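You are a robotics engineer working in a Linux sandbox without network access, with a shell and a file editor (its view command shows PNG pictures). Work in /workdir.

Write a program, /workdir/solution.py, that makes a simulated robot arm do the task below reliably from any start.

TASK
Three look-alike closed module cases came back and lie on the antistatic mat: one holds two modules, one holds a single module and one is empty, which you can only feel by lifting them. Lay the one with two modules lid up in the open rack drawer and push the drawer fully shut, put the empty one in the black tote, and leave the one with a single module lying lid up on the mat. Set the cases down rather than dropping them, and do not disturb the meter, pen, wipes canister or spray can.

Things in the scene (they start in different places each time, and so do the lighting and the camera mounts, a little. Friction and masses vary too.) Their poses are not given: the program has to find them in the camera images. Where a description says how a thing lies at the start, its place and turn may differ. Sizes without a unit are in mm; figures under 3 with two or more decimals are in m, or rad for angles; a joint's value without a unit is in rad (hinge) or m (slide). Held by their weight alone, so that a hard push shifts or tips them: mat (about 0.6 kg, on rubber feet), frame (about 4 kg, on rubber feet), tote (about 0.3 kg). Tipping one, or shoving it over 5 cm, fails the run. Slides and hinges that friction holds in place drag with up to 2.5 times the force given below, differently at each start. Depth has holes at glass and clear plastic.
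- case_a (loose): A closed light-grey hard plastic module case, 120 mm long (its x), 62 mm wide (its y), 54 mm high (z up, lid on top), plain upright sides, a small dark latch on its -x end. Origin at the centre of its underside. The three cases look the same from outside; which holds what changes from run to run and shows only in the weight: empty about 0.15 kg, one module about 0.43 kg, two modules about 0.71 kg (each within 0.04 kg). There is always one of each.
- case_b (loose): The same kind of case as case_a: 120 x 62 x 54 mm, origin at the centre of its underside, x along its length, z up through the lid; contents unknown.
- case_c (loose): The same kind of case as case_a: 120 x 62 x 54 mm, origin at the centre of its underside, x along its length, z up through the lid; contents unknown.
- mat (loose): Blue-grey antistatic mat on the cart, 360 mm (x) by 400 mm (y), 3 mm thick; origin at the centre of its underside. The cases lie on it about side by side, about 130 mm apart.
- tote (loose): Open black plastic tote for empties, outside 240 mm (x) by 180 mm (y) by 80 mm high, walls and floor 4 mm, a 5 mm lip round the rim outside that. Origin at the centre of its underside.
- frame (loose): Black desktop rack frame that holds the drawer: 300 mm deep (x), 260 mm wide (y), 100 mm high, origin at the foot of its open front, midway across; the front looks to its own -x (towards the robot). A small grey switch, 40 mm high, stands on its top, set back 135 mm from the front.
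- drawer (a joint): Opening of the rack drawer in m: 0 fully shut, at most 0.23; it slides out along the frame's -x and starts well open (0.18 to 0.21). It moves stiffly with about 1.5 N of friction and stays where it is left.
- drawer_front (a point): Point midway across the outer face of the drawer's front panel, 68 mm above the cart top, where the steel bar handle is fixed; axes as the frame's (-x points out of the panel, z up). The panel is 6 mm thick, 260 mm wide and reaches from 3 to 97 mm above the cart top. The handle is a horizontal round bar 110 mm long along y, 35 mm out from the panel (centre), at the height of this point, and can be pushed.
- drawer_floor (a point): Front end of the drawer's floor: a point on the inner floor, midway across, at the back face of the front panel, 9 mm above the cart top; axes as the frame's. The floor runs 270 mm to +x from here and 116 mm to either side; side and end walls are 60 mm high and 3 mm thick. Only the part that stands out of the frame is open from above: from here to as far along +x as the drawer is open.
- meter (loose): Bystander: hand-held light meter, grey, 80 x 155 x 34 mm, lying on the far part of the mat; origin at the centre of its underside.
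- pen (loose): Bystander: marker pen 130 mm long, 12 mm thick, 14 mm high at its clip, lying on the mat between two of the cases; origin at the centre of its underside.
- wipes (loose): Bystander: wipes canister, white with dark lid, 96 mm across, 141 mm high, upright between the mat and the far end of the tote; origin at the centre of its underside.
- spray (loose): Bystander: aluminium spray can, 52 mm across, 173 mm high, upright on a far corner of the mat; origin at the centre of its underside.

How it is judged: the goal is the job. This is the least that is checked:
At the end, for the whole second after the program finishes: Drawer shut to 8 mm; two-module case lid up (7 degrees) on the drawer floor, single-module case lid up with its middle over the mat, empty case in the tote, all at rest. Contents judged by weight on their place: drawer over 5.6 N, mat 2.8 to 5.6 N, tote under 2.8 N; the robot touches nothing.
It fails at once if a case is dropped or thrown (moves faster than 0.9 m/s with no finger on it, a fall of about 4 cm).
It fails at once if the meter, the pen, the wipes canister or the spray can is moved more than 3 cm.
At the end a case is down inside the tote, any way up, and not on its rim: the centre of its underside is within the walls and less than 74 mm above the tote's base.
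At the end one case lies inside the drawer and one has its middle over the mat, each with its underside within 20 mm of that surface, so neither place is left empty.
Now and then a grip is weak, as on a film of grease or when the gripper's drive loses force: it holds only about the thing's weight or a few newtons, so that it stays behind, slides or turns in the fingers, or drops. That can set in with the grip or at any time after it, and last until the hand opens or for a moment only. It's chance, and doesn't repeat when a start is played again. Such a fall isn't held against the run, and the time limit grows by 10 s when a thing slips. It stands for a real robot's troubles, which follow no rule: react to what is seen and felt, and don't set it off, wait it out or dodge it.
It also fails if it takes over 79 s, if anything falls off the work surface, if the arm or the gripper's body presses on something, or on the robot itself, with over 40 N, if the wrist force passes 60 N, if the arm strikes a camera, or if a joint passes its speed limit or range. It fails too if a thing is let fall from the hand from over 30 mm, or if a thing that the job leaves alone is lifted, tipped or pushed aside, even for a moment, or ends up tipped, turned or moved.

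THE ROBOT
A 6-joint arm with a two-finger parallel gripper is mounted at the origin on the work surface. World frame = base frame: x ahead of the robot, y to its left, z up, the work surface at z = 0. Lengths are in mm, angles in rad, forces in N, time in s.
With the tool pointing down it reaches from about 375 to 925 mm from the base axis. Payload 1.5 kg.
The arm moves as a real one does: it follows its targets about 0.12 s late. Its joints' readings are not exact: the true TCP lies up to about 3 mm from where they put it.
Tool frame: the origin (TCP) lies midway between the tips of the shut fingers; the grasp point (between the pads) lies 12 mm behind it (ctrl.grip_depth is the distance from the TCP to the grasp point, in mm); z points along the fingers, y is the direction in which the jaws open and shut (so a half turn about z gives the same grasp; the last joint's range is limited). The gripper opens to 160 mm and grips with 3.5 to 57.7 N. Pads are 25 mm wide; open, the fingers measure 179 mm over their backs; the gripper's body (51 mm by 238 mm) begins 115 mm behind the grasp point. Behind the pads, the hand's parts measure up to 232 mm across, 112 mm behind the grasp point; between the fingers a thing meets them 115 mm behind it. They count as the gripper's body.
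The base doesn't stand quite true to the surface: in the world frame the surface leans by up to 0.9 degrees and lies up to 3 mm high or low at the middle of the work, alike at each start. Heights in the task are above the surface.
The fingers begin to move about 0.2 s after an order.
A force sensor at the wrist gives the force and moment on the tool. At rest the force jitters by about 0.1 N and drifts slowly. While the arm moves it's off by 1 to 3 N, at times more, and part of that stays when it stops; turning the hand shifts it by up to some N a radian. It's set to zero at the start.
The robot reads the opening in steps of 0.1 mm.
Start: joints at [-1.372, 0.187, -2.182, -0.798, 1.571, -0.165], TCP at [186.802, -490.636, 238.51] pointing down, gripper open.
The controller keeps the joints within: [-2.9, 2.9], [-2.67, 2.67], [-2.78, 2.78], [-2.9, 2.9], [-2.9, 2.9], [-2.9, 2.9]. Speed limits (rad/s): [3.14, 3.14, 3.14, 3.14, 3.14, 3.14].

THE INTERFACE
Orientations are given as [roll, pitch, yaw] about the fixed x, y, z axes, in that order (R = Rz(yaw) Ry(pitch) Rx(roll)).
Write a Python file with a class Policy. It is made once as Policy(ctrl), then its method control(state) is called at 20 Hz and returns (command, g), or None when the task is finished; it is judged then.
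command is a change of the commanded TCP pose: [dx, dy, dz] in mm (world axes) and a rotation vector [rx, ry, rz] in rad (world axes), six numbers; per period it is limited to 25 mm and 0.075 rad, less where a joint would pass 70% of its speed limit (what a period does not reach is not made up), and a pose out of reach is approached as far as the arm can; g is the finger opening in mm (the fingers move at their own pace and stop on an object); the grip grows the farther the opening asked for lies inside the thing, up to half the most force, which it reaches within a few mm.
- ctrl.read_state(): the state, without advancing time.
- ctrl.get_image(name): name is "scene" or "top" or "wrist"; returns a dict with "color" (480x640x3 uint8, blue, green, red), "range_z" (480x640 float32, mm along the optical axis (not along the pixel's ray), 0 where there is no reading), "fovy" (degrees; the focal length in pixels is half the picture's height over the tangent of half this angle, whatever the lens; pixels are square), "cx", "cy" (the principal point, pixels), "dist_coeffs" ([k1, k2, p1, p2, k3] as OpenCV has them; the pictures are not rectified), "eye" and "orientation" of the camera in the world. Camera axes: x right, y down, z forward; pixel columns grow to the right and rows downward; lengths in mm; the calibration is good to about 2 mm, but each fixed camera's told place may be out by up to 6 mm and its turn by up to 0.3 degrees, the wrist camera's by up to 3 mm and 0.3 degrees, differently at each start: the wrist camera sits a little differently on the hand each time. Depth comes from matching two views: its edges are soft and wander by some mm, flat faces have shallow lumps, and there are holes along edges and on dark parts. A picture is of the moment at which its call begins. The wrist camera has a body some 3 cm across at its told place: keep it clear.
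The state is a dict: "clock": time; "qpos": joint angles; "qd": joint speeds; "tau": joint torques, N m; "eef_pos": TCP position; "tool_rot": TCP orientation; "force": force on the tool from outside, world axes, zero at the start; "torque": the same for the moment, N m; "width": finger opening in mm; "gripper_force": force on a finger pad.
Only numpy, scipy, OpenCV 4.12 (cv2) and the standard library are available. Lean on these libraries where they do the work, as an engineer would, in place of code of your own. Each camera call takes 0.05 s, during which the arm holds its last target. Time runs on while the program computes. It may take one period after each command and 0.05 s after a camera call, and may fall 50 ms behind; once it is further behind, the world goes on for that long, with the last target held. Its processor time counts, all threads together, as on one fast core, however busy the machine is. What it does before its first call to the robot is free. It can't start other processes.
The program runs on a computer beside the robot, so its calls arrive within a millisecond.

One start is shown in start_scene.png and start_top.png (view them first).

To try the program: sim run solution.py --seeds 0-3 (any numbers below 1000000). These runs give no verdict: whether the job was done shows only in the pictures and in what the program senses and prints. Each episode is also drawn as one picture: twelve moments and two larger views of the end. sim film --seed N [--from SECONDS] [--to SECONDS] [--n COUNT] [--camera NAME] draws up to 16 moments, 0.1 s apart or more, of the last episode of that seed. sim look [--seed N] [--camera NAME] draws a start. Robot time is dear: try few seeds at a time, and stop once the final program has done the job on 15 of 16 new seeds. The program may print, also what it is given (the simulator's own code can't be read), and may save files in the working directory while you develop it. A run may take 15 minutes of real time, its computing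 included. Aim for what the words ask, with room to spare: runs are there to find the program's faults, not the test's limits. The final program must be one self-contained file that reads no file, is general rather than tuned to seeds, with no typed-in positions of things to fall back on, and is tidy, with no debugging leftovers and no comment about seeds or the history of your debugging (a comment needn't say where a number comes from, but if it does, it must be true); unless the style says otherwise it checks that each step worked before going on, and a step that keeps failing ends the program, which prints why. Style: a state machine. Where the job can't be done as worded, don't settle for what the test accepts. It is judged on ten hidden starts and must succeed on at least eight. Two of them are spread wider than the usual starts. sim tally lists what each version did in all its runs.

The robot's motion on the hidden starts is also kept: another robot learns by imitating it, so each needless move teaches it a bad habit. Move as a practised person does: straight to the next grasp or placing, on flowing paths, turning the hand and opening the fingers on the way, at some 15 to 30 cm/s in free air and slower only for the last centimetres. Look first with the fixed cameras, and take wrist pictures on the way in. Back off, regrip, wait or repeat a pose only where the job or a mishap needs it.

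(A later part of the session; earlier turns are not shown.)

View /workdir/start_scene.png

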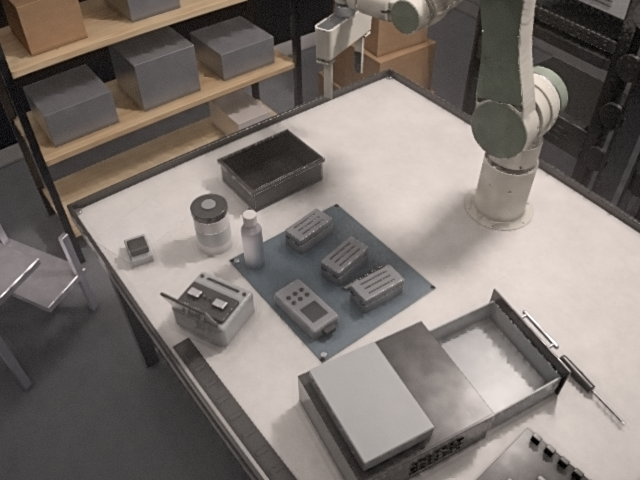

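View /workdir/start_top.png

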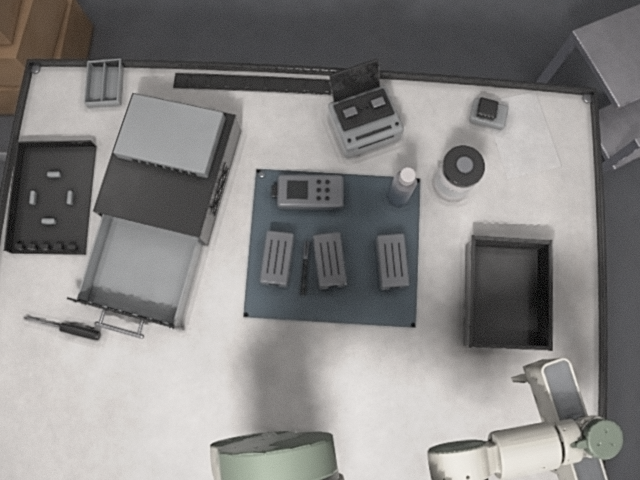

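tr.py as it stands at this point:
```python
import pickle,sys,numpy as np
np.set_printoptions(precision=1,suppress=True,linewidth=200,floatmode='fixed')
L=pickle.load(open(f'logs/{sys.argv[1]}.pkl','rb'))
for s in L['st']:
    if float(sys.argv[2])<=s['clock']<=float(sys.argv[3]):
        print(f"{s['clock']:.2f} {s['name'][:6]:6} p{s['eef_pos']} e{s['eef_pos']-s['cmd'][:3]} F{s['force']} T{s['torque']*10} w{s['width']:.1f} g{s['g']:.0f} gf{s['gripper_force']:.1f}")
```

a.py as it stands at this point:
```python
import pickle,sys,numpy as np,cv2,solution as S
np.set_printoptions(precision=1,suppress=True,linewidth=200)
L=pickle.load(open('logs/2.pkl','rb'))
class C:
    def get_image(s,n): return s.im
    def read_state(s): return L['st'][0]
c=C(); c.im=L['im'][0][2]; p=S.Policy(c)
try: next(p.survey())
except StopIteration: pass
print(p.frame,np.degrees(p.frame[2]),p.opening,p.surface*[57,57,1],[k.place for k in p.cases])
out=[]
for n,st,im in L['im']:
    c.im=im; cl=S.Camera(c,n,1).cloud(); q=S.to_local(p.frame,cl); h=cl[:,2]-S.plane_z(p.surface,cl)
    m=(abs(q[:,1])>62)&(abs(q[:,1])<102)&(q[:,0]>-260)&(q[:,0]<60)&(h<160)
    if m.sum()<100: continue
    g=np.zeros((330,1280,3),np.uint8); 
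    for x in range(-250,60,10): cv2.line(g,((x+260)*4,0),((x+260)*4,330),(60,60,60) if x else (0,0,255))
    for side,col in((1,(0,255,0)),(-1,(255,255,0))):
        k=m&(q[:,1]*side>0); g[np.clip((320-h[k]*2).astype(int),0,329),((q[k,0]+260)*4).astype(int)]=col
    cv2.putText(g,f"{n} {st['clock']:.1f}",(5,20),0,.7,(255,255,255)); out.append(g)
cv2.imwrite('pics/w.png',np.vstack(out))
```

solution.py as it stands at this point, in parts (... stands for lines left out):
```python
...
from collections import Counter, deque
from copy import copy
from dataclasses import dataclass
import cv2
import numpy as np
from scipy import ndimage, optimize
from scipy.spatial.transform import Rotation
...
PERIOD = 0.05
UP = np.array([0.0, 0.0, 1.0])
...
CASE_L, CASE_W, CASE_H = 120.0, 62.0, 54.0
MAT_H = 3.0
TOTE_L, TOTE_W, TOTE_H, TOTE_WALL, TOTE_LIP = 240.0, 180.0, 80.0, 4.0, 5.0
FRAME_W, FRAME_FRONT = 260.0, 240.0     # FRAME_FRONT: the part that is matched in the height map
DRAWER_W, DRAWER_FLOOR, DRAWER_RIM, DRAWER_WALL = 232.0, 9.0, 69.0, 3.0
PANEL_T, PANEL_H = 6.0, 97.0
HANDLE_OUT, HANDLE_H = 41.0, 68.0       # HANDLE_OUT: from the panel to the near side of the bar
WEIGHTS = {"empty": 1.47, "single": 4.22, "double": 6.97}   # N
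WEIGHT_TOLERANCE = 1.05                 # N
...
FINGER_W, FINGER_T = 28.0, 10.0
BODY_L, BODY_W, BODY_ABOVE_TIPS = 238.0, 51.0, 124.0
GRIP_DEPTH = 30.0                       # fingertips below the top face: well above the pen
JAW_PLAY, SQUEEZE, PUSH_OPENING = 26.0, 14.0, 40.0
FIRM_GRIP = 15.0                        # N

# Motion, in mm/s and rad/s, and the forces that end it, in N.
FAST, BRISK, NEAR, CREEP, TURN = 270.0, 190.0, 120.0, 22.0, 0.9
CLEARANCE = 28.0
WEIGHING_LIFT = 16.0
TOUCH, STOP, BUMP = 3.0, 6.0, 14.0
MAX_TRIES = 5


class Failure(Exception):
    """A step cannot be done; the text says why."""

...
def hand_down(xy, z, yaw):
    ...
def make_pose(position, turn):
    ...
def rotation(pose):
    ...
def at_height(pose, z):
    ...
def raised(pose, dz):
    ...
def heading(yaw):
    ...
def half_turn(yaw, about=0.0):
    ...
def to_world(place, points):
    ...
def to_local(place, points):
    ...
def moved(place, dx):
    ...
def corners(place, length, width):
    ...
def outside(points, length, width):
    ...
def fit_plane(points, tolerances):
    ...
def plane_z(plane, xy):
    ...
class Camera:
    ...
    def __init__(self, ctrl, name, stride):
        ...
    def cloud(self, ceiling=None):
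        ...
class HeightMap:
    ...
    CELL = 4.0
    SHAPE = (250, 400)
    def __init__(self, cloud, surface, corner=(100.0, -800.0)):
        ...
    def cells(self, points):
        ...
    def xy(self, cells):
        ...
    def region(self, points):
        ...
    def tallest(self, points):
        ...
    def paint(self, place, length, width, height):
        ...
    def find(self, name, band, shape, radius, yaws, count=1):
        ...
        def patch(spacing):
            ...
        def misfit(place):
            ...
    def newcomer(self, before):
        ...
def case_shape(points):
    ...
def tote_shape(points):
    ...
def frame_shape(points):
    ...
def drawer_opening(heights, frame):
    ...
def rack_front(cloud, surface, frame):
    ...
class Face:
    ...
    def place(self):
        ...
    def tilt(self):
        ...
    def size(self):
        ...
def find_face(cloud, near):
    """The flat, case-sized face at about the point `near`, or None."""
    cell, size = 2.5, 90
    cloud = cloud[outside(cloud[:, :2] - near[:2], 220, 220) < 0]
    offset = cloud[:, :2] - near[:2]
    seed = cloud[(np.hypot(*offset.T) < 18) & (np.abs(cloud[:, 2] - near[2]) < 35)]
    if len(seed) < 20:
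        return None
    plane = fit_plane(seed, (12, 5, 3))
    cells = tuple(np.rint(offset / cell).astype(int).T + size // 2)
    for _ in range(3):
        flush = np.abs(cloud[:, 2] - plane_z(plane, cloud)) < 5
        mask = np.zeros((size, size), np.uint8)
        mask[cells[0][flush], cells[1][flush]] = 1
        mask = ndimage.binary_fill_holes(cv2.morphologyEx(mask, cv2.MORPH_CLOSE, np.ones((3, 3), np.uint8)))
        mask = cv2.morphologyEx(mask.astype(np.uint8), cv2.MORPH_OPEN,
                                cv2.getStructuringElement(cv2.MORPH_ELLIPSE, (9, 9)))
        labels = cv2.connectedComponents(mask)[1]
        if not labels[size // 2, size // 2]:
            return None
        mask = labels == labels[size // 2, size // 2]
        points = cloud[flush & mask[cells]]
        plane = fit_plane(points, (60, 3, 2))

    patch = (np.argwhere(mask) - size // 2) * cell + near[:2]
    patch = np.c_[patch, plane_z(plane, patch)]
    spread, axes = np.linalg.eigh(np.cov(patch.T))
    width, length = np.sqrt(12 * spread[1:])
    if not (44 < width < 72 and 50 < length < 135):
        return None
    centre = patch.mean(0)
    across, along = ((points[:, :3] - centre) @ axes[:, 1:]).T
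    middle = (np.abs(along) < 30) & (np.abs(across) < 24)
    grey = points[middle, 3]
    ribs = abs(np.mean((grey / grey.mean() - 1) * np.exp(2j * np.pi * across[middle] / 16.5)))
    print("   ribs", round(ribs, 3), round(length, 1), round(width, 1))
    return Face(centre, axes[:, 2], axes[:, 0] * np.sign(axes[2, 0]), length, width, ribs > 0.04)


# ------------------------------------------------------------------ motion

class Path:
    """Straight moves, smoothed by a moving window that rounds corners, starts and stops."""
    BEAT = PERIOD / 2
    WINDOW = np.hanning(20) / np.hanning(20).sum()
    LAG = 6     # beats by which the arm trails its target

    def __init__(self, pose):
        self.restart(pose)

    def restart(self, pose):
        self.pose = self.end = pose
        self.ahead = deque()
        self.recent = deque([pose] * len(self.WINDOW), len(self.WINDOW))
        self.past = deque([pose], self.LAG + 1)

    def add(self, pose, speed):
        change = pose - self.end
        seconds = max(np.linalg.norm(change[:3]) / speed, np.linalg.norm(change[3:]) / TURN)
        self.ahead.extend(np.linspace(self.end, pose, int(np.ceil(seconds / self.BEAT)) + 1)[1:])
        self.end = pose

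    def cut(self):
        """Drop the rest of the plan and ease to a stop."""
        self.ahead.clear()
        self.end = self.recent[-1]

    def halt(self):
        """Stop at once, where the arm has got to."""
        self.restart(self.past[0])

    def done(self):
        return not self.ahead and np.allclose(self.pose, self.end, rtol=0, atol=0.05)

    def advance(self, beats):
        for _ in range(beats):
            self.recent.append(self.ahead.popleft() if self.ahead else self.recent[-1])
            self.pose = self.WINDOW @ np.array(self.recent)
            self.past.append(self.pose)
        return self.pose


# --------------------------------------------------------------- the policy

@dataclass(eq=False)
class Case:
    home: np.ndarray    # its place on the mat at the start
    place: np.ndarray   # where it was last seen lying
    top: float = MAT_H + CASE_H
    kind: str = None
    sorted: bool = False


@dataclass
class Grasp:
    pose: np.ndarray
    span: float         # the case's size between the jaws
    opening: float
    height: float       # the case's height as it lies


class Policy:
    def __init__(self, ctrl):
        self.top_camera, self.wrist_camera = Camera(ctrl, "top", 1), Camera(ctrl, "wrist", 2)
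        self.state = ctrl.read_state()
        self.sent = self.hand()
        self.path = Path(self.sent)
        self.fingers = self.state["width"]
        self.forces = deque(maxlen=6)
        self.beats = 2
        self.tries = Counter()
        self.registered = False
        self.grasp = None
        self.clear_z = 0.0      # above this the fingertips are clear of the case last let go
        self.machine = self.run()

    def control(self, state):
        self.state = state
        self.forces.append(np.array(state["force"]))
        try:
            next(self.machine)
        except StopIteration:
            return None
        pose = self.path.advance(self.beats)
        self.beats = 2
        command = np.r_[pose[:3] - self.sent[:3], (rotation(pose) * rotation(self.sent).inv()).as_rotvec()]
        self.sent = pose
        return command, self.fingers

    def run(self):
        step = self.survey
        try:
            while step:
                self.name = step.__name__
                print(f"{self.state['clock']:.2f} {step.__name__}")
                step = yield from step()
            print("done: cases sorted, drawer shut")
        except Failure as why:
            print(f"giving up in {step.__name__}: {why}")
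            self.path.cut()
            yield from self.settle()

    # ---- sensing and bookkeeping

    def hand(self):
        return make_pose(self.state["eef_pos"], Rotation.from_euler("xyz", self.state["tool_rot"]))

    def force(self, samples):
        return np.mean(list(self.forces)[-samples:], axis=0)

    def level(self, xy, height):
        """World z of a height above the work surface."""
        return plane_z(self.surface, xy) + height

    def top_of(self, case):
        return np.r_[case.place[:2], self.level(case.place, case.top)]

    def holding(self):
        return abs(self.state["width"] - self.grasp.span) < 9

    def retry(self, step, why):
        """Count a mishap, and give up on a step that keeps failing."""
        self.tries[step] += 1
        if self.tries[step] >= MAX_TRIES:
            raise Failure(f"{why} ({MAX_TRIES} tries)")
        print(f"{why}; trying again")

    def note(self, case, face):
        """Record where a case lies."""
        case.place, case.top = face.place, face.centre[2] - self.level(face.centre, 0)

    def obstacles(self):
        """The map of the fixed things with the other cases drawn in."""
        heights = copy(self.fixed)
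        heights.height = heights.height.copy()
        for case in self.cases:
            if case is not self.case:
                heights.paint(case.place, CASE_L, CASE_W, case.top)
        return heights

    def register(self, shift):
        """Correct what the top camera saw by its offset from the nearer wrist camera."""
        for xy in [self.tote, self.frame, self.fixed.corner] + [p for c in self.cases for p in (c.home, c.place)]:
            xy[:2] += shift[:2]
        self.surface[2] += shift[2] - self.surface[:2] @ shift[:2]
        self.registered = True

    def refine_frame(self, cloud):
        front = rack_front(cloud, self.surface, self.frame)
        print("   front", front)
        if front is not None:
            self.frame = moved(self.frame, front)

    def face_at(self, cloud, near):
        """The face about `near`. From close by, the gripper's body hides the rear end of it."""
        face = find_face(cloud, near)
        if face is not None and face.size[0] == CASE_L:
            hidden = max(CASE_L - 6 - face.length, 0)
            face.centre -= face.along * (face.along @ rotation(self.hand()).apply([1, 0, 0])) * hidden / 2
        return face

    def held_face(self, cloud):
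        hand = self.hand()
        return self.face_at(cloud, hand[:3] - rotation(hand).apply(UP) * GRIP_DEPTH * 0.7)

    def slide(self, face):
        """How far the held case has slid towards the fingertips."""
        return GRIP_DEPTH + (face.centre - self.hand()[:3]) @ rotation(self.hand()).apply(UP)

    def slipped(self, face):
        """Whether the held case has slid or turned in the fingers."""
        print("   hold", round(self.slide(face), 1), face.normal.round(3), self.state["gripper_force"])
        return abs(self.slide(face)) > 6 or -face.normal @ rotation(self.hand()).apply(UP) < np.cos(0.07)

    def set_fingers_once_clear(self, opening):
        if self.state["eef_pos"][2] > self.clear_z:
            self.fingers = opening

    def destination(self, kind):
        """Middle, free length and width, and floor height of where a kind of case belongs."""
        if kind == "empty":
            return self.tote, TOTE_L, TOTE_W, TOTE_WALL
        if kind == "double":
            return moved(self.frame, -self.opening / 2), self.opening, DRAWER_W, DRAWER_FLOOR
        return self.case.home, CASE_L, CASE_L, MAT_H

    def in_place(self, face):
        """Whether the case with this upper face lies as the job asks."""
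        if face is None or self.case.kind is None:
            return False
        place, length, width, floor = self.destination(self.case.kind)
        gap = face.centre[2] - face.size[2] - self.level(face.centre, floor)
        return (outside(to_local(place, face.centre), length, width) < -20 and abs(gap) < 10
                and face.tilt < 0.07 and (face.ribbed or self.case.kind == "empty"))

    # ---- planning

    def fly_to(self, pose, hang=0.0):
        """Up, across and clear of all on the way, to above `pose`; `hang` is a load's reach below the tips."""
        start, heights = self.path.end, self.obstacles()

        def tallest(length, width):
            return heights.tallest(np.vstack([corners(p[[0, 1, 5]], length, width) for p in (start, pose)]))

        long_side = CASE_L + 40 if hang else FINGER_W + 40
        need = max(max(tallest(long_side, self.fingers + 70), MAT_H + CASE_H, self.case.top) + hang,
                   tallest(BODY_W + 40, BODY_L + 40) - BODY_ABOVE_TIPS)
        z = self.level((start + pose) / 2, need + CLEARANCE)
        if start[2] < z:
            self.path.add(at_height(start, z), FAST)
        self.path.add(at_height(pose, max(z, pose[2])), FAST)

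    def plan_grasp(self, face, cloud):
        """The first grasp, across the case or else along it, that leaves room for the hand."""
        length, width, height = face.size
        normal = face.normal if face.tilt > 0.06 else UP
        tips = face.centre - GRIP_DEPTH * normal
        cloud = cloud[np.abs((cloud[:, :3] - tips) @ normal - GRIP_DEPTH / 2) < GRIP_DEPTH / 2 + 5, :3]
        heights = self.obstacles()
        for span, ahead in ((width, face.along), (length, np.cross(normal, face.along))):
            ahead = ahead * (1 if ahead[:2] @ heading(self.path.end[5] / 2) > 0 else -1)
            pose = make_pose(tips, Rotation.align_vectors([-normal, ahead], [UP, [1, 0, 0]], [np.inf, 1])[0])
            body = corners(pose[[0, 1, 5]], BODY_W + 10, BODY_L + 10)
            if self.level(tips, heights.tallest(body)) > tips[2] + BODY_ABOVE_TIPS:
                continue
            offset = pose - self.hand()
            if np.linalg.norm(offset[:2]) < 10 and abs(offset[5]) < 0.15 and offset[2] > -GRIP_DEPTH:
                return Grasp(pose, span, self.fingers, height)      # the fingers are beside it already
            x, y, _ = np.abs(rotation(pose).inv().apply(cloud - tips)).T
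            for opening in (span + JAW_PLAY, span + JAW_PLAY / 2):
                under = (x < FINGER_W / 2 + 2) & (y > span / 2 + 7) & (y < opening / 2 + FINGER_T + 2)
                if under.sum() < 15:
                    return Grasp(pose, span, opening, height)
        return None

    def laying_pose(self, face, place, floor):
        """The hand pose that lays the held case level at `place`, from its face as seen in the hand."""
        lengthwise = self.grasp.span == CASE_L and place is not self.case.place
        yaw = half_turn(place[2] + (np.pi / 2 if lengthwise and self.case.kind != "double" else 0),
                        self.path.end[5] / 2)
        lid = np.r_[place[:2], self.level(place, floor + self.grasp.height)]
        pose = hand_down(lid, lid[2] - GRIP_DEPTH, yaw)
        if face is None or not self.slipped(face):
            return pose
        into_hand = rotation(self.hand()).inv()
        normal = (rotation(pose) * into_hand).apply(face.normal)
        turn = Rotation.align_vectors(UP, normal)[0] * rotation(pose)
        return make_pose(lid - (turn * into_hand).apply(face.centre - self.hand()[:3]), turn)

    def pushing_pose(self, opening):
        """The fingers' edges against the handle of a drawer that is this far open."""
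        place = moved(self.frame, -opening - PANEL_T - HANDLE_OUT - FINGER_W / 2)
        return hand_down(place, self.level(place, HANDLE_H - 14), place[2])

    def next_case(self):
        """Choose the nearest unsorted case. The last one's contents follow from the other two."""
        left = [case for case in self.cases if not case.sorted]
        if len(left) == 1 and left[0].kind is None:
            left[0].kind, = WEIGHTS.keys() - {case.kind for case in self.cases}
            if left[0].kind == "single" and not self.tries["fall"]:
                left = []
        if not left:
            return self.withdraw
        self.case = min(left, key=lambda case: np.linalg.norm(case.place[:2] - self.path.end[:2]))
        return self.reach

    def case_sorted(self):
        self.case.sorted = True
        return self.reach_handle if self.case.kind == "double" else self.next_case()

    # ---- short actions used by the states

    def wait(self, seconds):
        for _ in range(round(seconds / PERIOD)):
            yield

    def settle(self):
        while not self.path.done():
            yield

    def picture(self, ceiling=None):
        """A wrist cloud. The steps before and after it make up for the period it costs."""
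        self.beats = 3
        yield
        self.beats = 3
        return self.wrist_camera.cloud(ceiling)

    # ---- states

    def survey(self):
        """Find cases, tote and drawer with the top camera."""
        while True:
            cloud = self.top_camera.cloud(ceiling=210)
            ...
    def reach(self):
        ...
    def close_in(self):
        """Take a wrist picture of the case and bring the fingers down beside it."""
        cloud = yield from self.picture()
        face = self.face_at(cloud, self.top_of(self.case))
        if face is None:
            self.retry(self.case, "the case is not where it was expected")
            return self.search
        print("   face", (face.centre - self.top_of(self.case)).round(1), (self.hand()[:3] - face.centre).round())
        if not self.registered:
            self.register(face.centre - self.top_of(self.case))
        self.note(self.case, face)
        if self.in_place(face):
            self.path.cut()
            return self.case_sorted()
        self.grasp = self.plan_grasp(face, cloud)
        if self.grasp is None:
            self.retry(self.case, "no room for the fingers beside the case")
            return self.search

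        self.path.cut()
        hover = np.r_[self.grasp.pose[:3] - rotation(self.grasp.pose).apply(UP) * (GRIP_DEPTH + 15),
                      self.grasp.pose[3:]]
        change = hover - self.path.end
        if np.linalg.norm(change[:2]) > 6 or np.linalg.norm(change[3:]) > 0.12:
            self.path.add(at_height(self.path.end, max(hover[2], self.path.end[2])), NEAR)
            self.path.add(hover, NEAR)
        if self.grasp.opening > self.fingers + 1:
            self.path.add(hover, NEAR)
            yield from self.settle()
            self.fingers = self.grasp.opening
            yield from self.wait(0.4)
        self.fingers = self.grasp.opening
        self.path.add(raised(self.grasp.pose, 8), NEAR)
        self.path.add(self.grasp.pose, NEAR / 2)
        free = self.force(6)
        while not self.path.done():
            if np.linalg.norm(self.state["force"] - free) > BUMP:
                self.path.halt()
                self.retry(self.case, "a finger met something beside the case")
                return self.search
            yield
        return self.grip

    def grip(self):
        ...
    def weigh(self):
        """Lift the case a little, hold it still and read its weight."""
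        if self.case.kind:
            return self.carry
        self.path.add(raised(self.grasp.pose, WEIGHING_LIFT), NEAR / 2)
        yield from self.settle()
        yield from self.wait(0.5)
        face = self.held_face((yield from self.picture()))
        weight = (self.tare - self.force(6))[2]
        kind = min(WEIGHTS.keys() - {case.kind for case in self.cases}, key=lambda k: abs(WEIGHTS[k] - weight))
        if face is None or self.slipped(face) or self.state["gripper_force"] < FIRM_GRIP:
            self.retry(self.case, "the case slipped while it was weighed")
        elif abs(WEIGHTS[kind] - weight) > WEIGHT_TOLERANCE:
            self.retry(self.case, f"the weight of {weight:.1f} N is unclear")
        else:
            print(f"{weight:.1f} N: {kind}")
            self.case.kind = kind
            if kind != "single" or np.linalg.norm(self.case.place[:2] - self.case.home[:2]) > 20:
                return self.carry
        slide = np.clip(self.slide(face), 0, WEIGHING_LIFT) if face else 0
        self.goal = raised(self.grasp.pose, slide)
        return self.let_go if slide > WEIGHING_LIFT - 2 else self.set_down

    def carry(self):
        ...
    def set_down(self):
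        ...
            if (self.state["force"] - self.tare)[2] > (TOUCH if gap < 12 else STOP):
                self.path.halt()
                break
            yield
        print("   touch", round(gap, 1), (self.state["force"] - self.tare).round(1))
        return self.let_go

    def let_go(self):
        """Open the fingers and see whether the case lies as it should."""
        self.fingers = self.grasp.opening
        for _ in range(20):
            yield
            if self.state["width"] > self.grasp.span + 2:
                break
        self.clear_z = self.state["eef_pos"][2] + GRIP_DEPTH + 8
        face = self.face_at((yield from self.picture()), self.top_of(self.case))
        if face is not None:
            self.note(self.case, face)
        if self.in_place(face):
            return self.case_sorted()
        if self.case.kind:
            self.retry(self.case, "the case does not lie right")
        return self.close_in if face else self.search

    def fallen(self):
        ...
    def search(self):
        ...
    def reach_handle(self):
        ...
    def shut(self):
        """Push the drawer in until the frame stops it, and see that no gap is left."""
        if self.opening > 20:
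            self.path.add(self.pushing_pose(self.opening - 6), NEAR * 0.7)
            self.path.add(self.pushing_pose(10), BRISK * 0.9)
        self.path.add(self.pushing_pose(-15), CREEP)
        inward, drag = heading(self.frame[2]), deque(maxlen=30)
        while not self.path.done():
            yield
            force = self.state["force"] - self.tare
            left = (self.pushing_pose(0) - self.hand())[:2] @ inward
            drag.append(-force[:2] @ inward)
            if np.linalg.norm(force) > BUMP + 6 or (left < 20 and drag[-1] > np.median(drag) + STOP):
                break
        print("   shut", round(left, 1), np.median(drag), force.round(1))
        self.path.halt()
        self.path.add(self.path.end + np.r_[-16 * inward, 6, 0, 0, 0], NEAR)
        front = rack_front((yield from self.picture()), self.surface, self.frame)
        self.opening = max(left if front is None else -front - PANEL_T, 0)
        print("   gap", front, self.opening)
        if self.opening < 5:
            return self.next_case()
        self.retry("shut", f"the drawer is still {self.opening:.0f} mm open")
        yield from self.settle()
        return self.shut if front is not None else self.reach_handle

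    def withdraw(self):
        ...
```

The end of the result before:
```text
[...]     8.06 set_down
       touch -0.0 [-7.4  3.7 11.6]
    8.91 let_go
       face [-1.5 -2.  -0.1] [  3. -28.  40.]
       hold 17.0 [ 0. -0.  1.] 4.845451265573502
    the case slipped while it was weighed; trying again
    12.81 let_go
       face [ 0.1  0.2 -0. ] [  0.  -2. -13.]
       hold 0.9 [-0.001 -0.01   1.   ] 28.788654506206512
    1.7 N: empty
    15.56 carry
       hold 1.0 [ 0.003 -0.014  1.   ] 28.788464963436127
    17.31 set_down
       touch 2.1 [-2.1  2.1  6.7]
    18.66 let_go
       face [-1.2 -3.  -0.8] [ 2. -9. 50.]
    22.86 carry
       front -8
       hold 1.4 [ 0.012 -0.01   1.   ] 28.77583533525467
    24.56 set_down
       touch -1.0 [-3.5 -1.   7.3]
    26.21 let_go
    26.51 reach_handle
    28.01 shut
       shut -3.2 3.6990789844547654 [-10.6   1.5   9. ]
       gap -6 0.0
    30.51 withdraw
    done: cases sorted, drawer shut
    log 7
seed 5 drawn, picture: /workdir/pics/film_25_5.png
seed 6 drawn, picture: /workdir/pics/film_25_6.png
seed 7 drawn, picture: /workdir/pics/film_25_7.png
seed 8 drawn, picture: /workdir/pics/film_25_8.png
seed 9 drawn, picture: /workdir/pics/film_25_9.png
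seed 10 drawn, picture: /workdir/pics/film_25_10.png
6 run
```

```bash
cd /workdir; sim tally | tail -3; ls logs; cat > pl.py <<'E'
import pickle,sys,numpy as np,cv2
L=pickle.load(open(f'logs/{sys.argv[1]}.pkl','rb'))['st']
t=np.array([s['clock'] for s in L]);P=np.array([s['eef_pos'] for s in L]);F=np.array([s['force'] for s in L])
v=np.r_[0,np.linalg.norm(np.diff(P,axis=0),axis=1)/np.diff(t)]
g=np.full((1100,1700,3),255,np.uint8); k=1650/t[-1]
def pl(x,y,c): cv2.polylines(g,[np.c_[x,y].astype(np.int32)],False,c,1,cv2.LINE_AA)
for y in (0,100,200,300): pl([0,1700],[320-y]*2,(220,220,220))
pl(t*k,320-v,(0,0,0)); pl(t*k,320-P[:,2],(255,0,0)); pl(t*k,320-np.array([s['width'] for s in L]),(0,160,0))
for y in (-10,0,10,20): pl([0,1700],[540-y*8]*2,(220,220,220))
for i,c in enumerate([(0,0,255),(0,160,0),(255,0,0)]): pl(t*k,540-F[:,i]*8,c)
for i in range(1,len(L)):
    if L[i]['name']!=L[i-1]['name']: pl([t[i]*k]*2,[0,640],(200,200,200)); cv2.putText(g,L[i]['name'][:7],(int(t[i]*k),15+12*(i%3)),0,.4,(0,0,0))
pl(550-P[:,1],1080-P[:,2]*1.0,(0,0,0)); pl(1400-P[:,1]*.5,1080-P[:,0]*.5,(0,0,0))
cv2.imwrite('pics/w.png',g)
E
python3 pl.py 5
```

View /workdir/pics/w.png

```text
version 4, dev.py: 1 runs, on seeds 5; peak wrist force 25 N, highest fall 2 mm, largest shift of a thing to be left alone 531 mm
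version 5, dev.py: 6 runs, on seeds 5-10; peak wrist force 30 N, highest fall 2 mm, largest shift of a thing to be left alone 605 mm
The program as it stands hasn't run.
0.pkl
1.pkl
2.pkl
3.pkl
4.pkl
5.pkl
6.pkl
7.pkl
```

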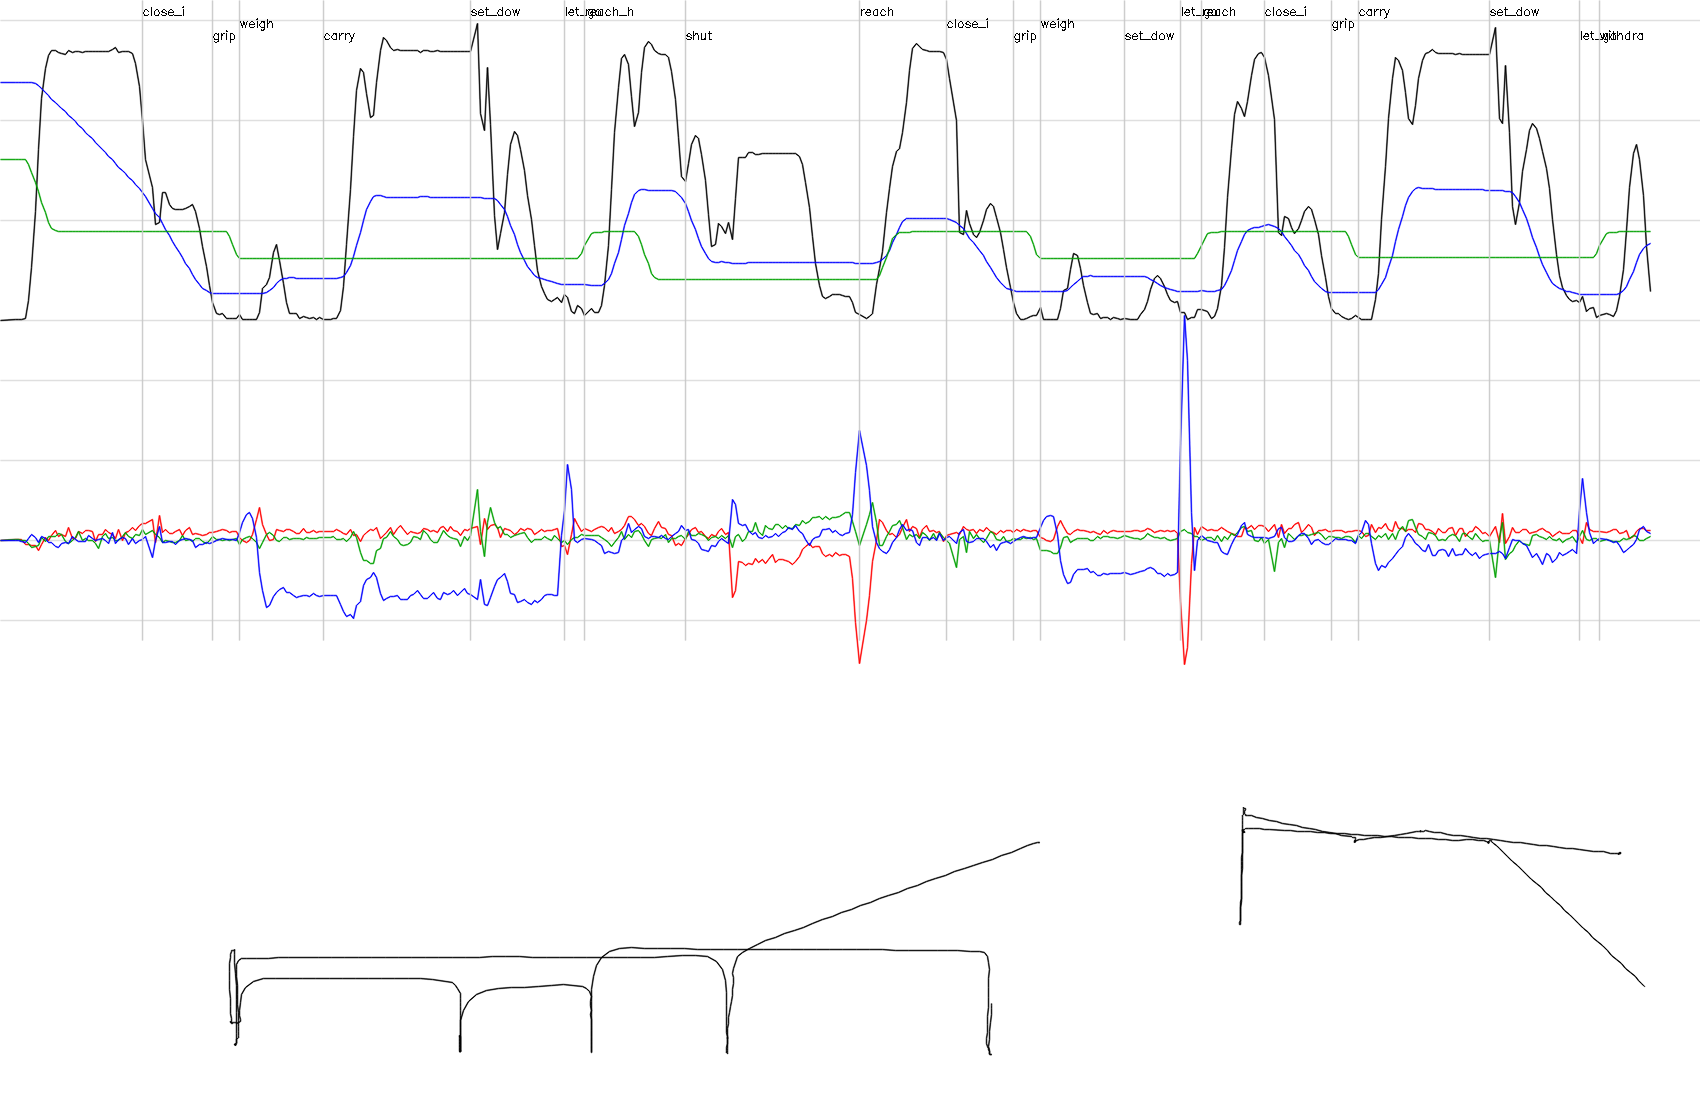

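```bash
cd /workdir; sim tally; cat > b.py <<'E'
import pickle,sys,numpy as np,cv2,solution as S
np.set_printoptions(precision=0,suppress=True,linewidth=200)
out=[]
for k in (1,2,4,7):
    L=pickle.load(open(f'logs/{k}.pkl','rb'))
    class C:
        def get_image(s,n): return L['im'][0][2]
        def read_state(s): return L['st'][0]
    p=S.Policy(C())
    try: next(p.survey())
    except StopIteration: pass
    end=S.moved(p.frame,p.opening/2)[:2]
    print(k,'case start -> spot in shut drawer',[round(np.linalg.norm(c.place[:2]-end)) for c in p.cases],[round(c.place[1]) for c in p.cases])
    a,b=L['im'][0][2]['color'],L['im'][-1][2]['color']; out.append(np.hstack([a,b,cv2.absdiff(a,b)*3]))
cv2.imwrite('pics/w.png',np.vstack(out))
E
python3 b.py
```

View /workdir/pics/w.png

```text
version 1, probe.py: 12 runs, on seeds 0-11; peak wrist force 0 N, highest fall 0 mm, largest shift of a thing to be left alone 0 mm
version 2, dev.py: 2 runs, on seeds 0-1; peak wrist force 26 N, highest fall 2 mm, largest shift of a thing to be left alone 561 mm
version 3, dev.py: 4 runs, on seeds 2-5; peak wrist force 26 N, highest fall 2 mm, largest shift of a thing to be left alone 580 mm
version 4, dev.py: 1 runs, on seeds 5; peak wrist force 25 N, highest fall 2 mm, largest shift of a thing to be left alone 531 mm
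version 5, dev.py: 6 runs, on seeds 5-10; peak wrist force 30 N, highest fall 2 mm, largest shift of a thing to be left alone 605 mm
The program as it stands hasn't run.
1 case start -> spot in shut drawer [560, 354, 443] [-182, 76, -60]
2 case start -> spot in shut drawer [527, 266, 400] [-185, 75, -57]
4 case start -> spot in shut drawer [329, 580, 452] [60, -209, -65]
7 case start -> spot in shut drawer [489, 379, 598] [-124, 18, -253]
```

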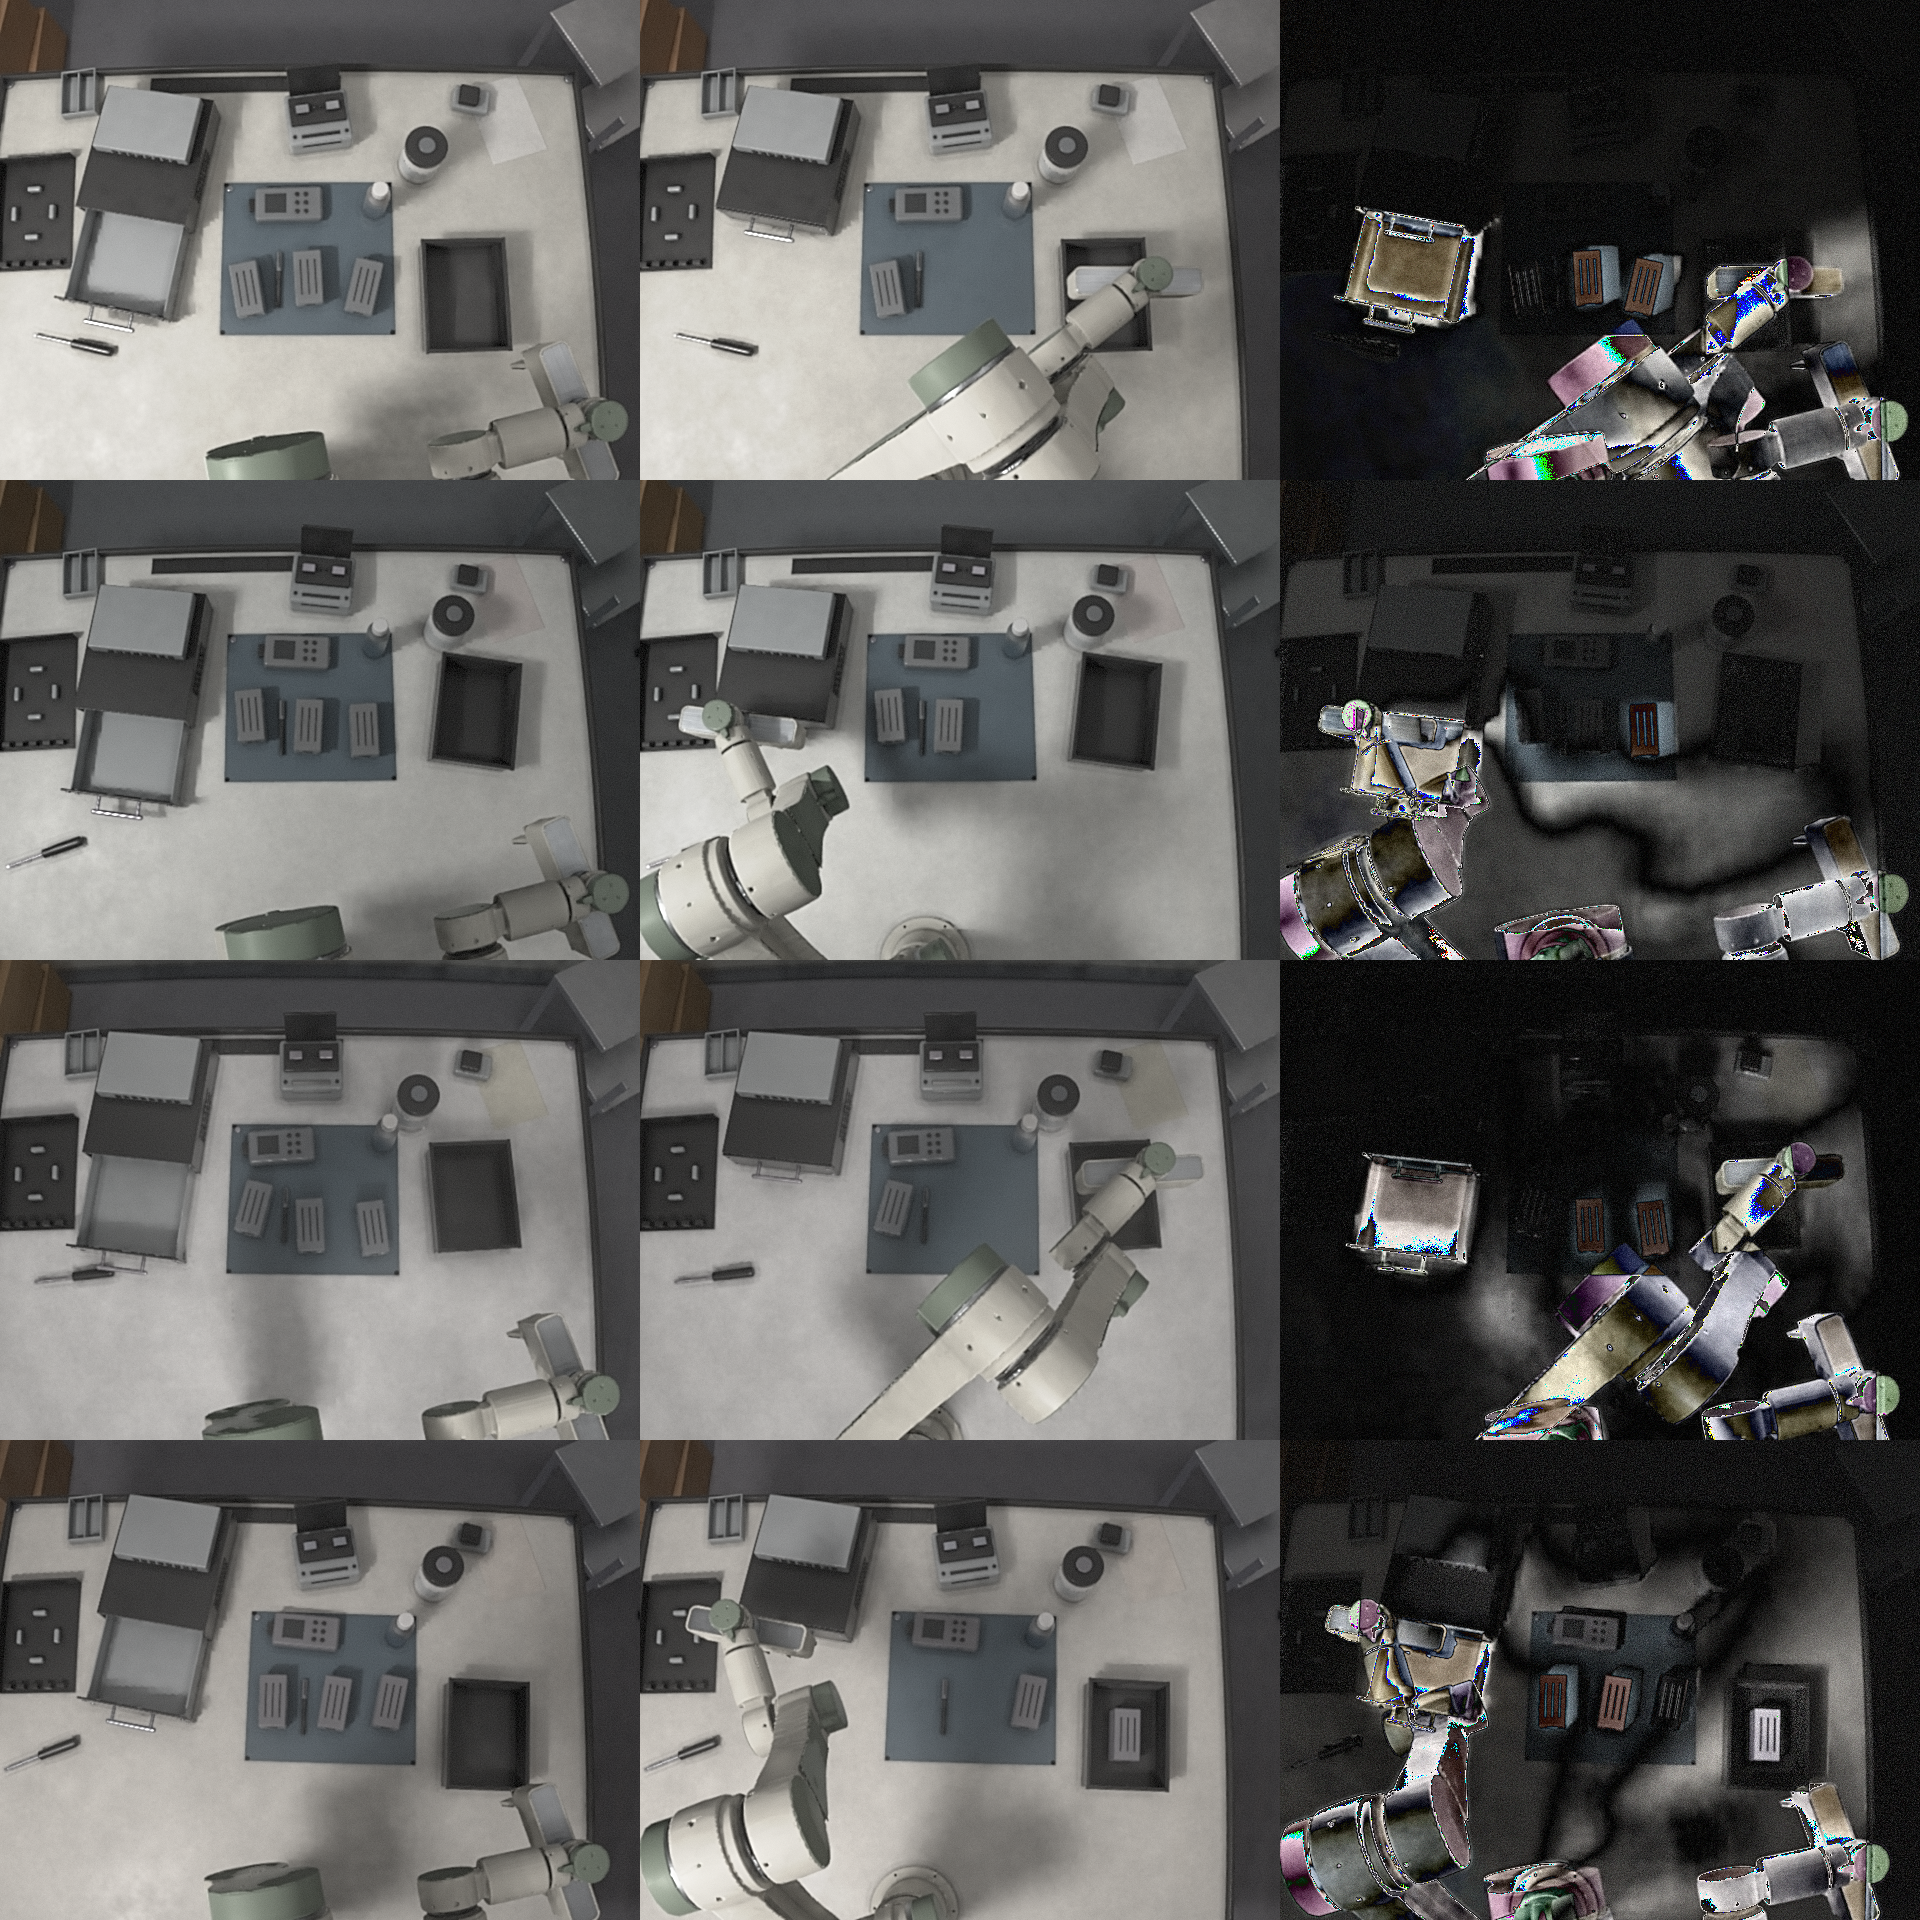

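```bash
cd /workdir; python3 - <<'E'
s=open('solution.py').read()
def rep(a,b,n=1):
    global s
    assert s.count(a)==n,(s.count(a),a)
    s=s.replace(a,b)
rep('''    BEAT = PERIOD / 2
    WINDOW = np.hanning(20) / np.hanning(20).sum()
    LAG = 6     # beats by which the arm trails its target
''','''    WINDOW = np.hanning(11)[1:-1] / np.hanning(11).sum()
    LAG = 3     # periods by which the arm trails its target
''')
rep("seconds / self.BEAT","seconds / PERIOD")
rep('''    def advance(self, beats):
        for _ in range(beats):
            self.recent.append(self.ahead.popleft() if self.ahead else self.recent[-1])
            self.pose = self.WINDOW @ np.array(self.recent)
            self.past.append(self.pose)
''','''    def advance(self):
        self.recent.append(self.ahead.popleft() if self.ahead else self.recent[-1])
        self.pose = self.WINDOW @ np.array(self.recent)
        self.past.append(self.pose)
''')
rep('''        pose = self.path.advance(self.beats)
        self.beats = 2
''','''        pose = self.path.advance()
''')
rep("        self.beats = 2\n","")
i=s.index('    def picture(self'); j=s.index('    # ---- states')
s=s[:i]+s[j:]
s=s.replace("(yield from self.picture())","self.wrist_camera.cloud()").replace("yield from self.picture(","self.wrist_camera.cloud(")
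rep("270.0, 190.0, 120.0, 22.0, 0.9","270.0, 190.0, 120.0, 18.0, 1.0")
rep("3.0, 6.0, 14.0","2.5, 5.5, 14.0")

i=s.index('        slide = np.clip('); j=s.index('    def let_go')
s=s[:i]+'''        if face is None or not self.slipped(face):
            self.goal, self.doubt = self.grasp.pose, 0.0
        elif self.slide(face) < WEIGHING_LIFT - 1:
            self.goal, self.doubt = raised(self.grasp.pose, max(self.slide(face), 0)), 3.0
        else:
            return self.let_go
        return self.set_down

    def carry(self):
        """Take the case to just above its destination and see how it sits in the hand by then."""
        place, _, _, floor = self.destination(self.case.kind)
        goal = self.laying_pose(None, place, floor)
        self.fly_to(goal, hang=self.grasp.height - GRIP_DEPTH)
        self.path.add(raised(goal, GRIP_DEPTH + 10), BRISK)
        while self.path.ahead:
            if not self.holding():
                return self.fallen()
            if np.linalg.norm(self.state["force"] - self.tare + WEIGHTS[self.case.kind] * UP) > BUMP:
                self.path.halt()
                self.retry(self.case, "the case met something on the way")
                self.path.add(raised(self.path.end, CLEARANCE), NEAR)
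                yield from self.settle()
                return self.carry
            yield
        cloud = self.wrist_camera.cloud()
        if self.case.kind == "double":
            self.refine_frame(cloud)
        place, face = self.destination(self.case.kind)[0], self.held_face(cloud)
        self.goal = self.laying_pose(face, place, floor)
        # A case that cannot be made out may hang lower, so feel for the floor all the way down.
        self.doubt = 5.0 if face else GRIP_DEPTH + 10
        self.case.place, self.case.top = place.copy(), floor + self.grasp.height
        return self.set_down

    def set_down(self):
        """Lower the case, creeping where the height is in doubt, until its weight is off the wrist."""
        self.path.add(raised(self.goal, self.doubt + 1), NEAR if self.doubt else NEAR / 3)
        self.path.add(raised(self.goal, -min(1.6 * self.doubt, 8)), CREEP)
        while not self.path.done():
            near = self.state["eef_pos"][2] - self.goal[2] < 12
            if not self.holding():
                return self.fallen()
            if (self.state["force"] - self.tare)[2] > (TOUCH if near else STOP):
                self.path.halt()
                break
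            yield
        print("   touch", round(self.state["eef_pos"][2] - self.goal[2], 1), (self.state["force"] - self.tare).round(1))
        return self.let_go

'''+s[j:]
rep('''        self.grasp = self.plan_grasp(face, cloud)
''','''        if not face.ribbed and self.case.kind != "empty":
            raise Failure("the case no longer lies lid up, and turning it over is beyond this program")
        self.grasp = self.plan_grasp(face, cloud)
''')
rep('''        self.path.add(self.path.end + np.r_[-16 * inward, 6, 0, 0, 0], NEAR)
''','''        self.path.add(self.path.end + np.r_[-16 * inward, 6, 0, 0, 0], NEAR)
        yield from self.wait(0.15)
''')
open('solution.py','w').write(s)
E
cat > inject.py <<'E'

_Q=Policy
class Policy(_Q):
    n=0; on=False; used=False
    def control(s,st):
        r=super().control(st)
        if r is None: return r
        kind,ticks,dg=eval(open('/workdir/inject.txt').read())
        if s.name=='carry' and s.case.kind==kind and not s.used:
            s.n+=1
            if s.n==ticks: s.on=s.used=True; s.w=st['width']; print('INJECT',st['clock'],st['eef_pos'])
        if s.on:
            if r[1]>s.w: s.on=False
            elif dg>0:
                s.n2=getattr(s,'n2',0)+1
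                if s.n2<8: r=(r[0],s.w+dg)
            else: r=(r[0],s.w+dg)
        return r
E
cat solution.py devtail.py inject.py > dev.py; echo "('double',16,-0.05)" > inject.txt;  sim run dev.py --seeds 5-6 | grep -vE "^    [0-9.]+ (grip|weigh)$"
```

```text
seed 5: ran (23.92 s, 0.07 s of it while the program computed)
  peaks (forces smoothed over 0.04 s; joint_speed as a share of its limit): {'wrist_N': 14.9, 'joint_speed': 0.25}
  printed:
    0.00 survey
    0.00 reach
    2.12 close_in
       ribs 0.099 116.3 58.8
       face [ 8.1  2.3 -1.2] [-22. -16.  76.]
       ribs 0.097 102.0 61.3
       hold 1.9 [ 0.002 -0.003  1.   ] 28.81343722343445
    6.9 N: double
    4.92 carry
    INJECT 5.7167 [ 520.8105618  -177.25919885  150.38782971]
       front -10
       ribs 0.09 102.6 62.0
       hold 1.9 [-0.002 -0.005  1.   ] 6.890067458152771
    7.87 set_down
       touch 0.7 [-3.  -1.1  5.6]
    9.02 let_go
       ribs 0.092 101.6 63.4
    9.27 reach_handle
    10.72 shut
       shut 0.5 2.486257692714201 [-8.3 -1.6  6.4]
       gap -6 0.0
    13.12 reach
    14.82 close_in
       ribs 0.1 115.6 59.1
       face [-7.1  0.1 -0.7] [ 1. 17. 79.]
       ribs 0.098 102.9 61.1
       hold 1.9 [ 0.003 -0.006  1.   ] 28.81377339363098
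    1.7 N: empty
    17.67 carry
       ribs 0.088 102.9 60.8
       hold 1.9 [ 0.001 -0.006  1.   ] 28.81381630897522
    20.37 set_down
       touch 1.3 [-1.7  1.7  8.2]
    21.52 let_go
       ribs 0.09 101.9 64.4
    21.77 withdraw
    done: cases sorted, drawer shut
    log 8
seed 6: ran (26.4 s, 0.15 s of it while the program computed)
  peaks (forces smoothed over 0.04 s; joint_speed as a share of its limit): {'wrist_N': 16.91, 'joint_speed': 0.33}
  printed:
    0.00 survey
    0.00 reach
    2.05 close_in
       ribs 0.106 117.3 59.8
       face [ 4.   4.2 -0.6] [-18. -18.  75.]
       ribs 0.086 116.0 62.2
       hold 1.1 [ 0.004 -0.005  1.   ] 28.704296350479126
    7.1 N: double
    4.80 carry
    INJECT 5.6 [ 498.17260703 -171.14772066  124.82926458]
       front -6
       ribs 0.09 117.6 63.0
       hold 1.2 [ 0.001 -0.007  1.   ] 9.700077921152115
    7.45 set_down
       touch 3.2 [-2.3 -1.   4.9]
    8.50 let_go
       ribs 0.086 116.5 63.1
    8.75 reach_handle
    10.30 shut
       shut -3.3 2.6251160705817926 [-9.4 -0.8  7.5]
       gap -4 0
    13.10 reach
    14.55 close_in
       ribs 0.103 117.0 60.1
       face [-0.5  1.4  0.8] [ 5. 27. 43.]
       ribs 0.107 114.1 62.6
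       hold 1.3 [ 0.004 -0.01   1.   ] 28.806767463684082
    4.5 N: single
       hold 1.3 [ 0.004 -0.01   1.   ] 28.806767463684082
    17.10 set_down
       touch 1.8 [-3.6 -0.5  2.6]
    18.00 let_go
       ribs 0.107 113.3 63.8
    18.25 reach
    19.25 close_in
       ribs 0.106 119.3 59.8
       face [-1.8 -2.2  0.6] [11. 30. 39.]
    20.60 carry
       ribs 0.089 116.5 62.2
       hold 1.3 [ 0.004 -0.008  1.   ] 28.65998089313507
    22.80 set_down
       touch -0.4 [-1.3  1.6  7.2]
    24.00 let_go
       ribs 0.089 116.8 63.2
    24.25 withdraw
    done: cases sorted, drawer shut
    log 9
seed 5 drawn, picture: /workdir/pics/film_27_5.png
seed 6 drawn, picture: /workdir/pics/film_27_6.png
2 run
```

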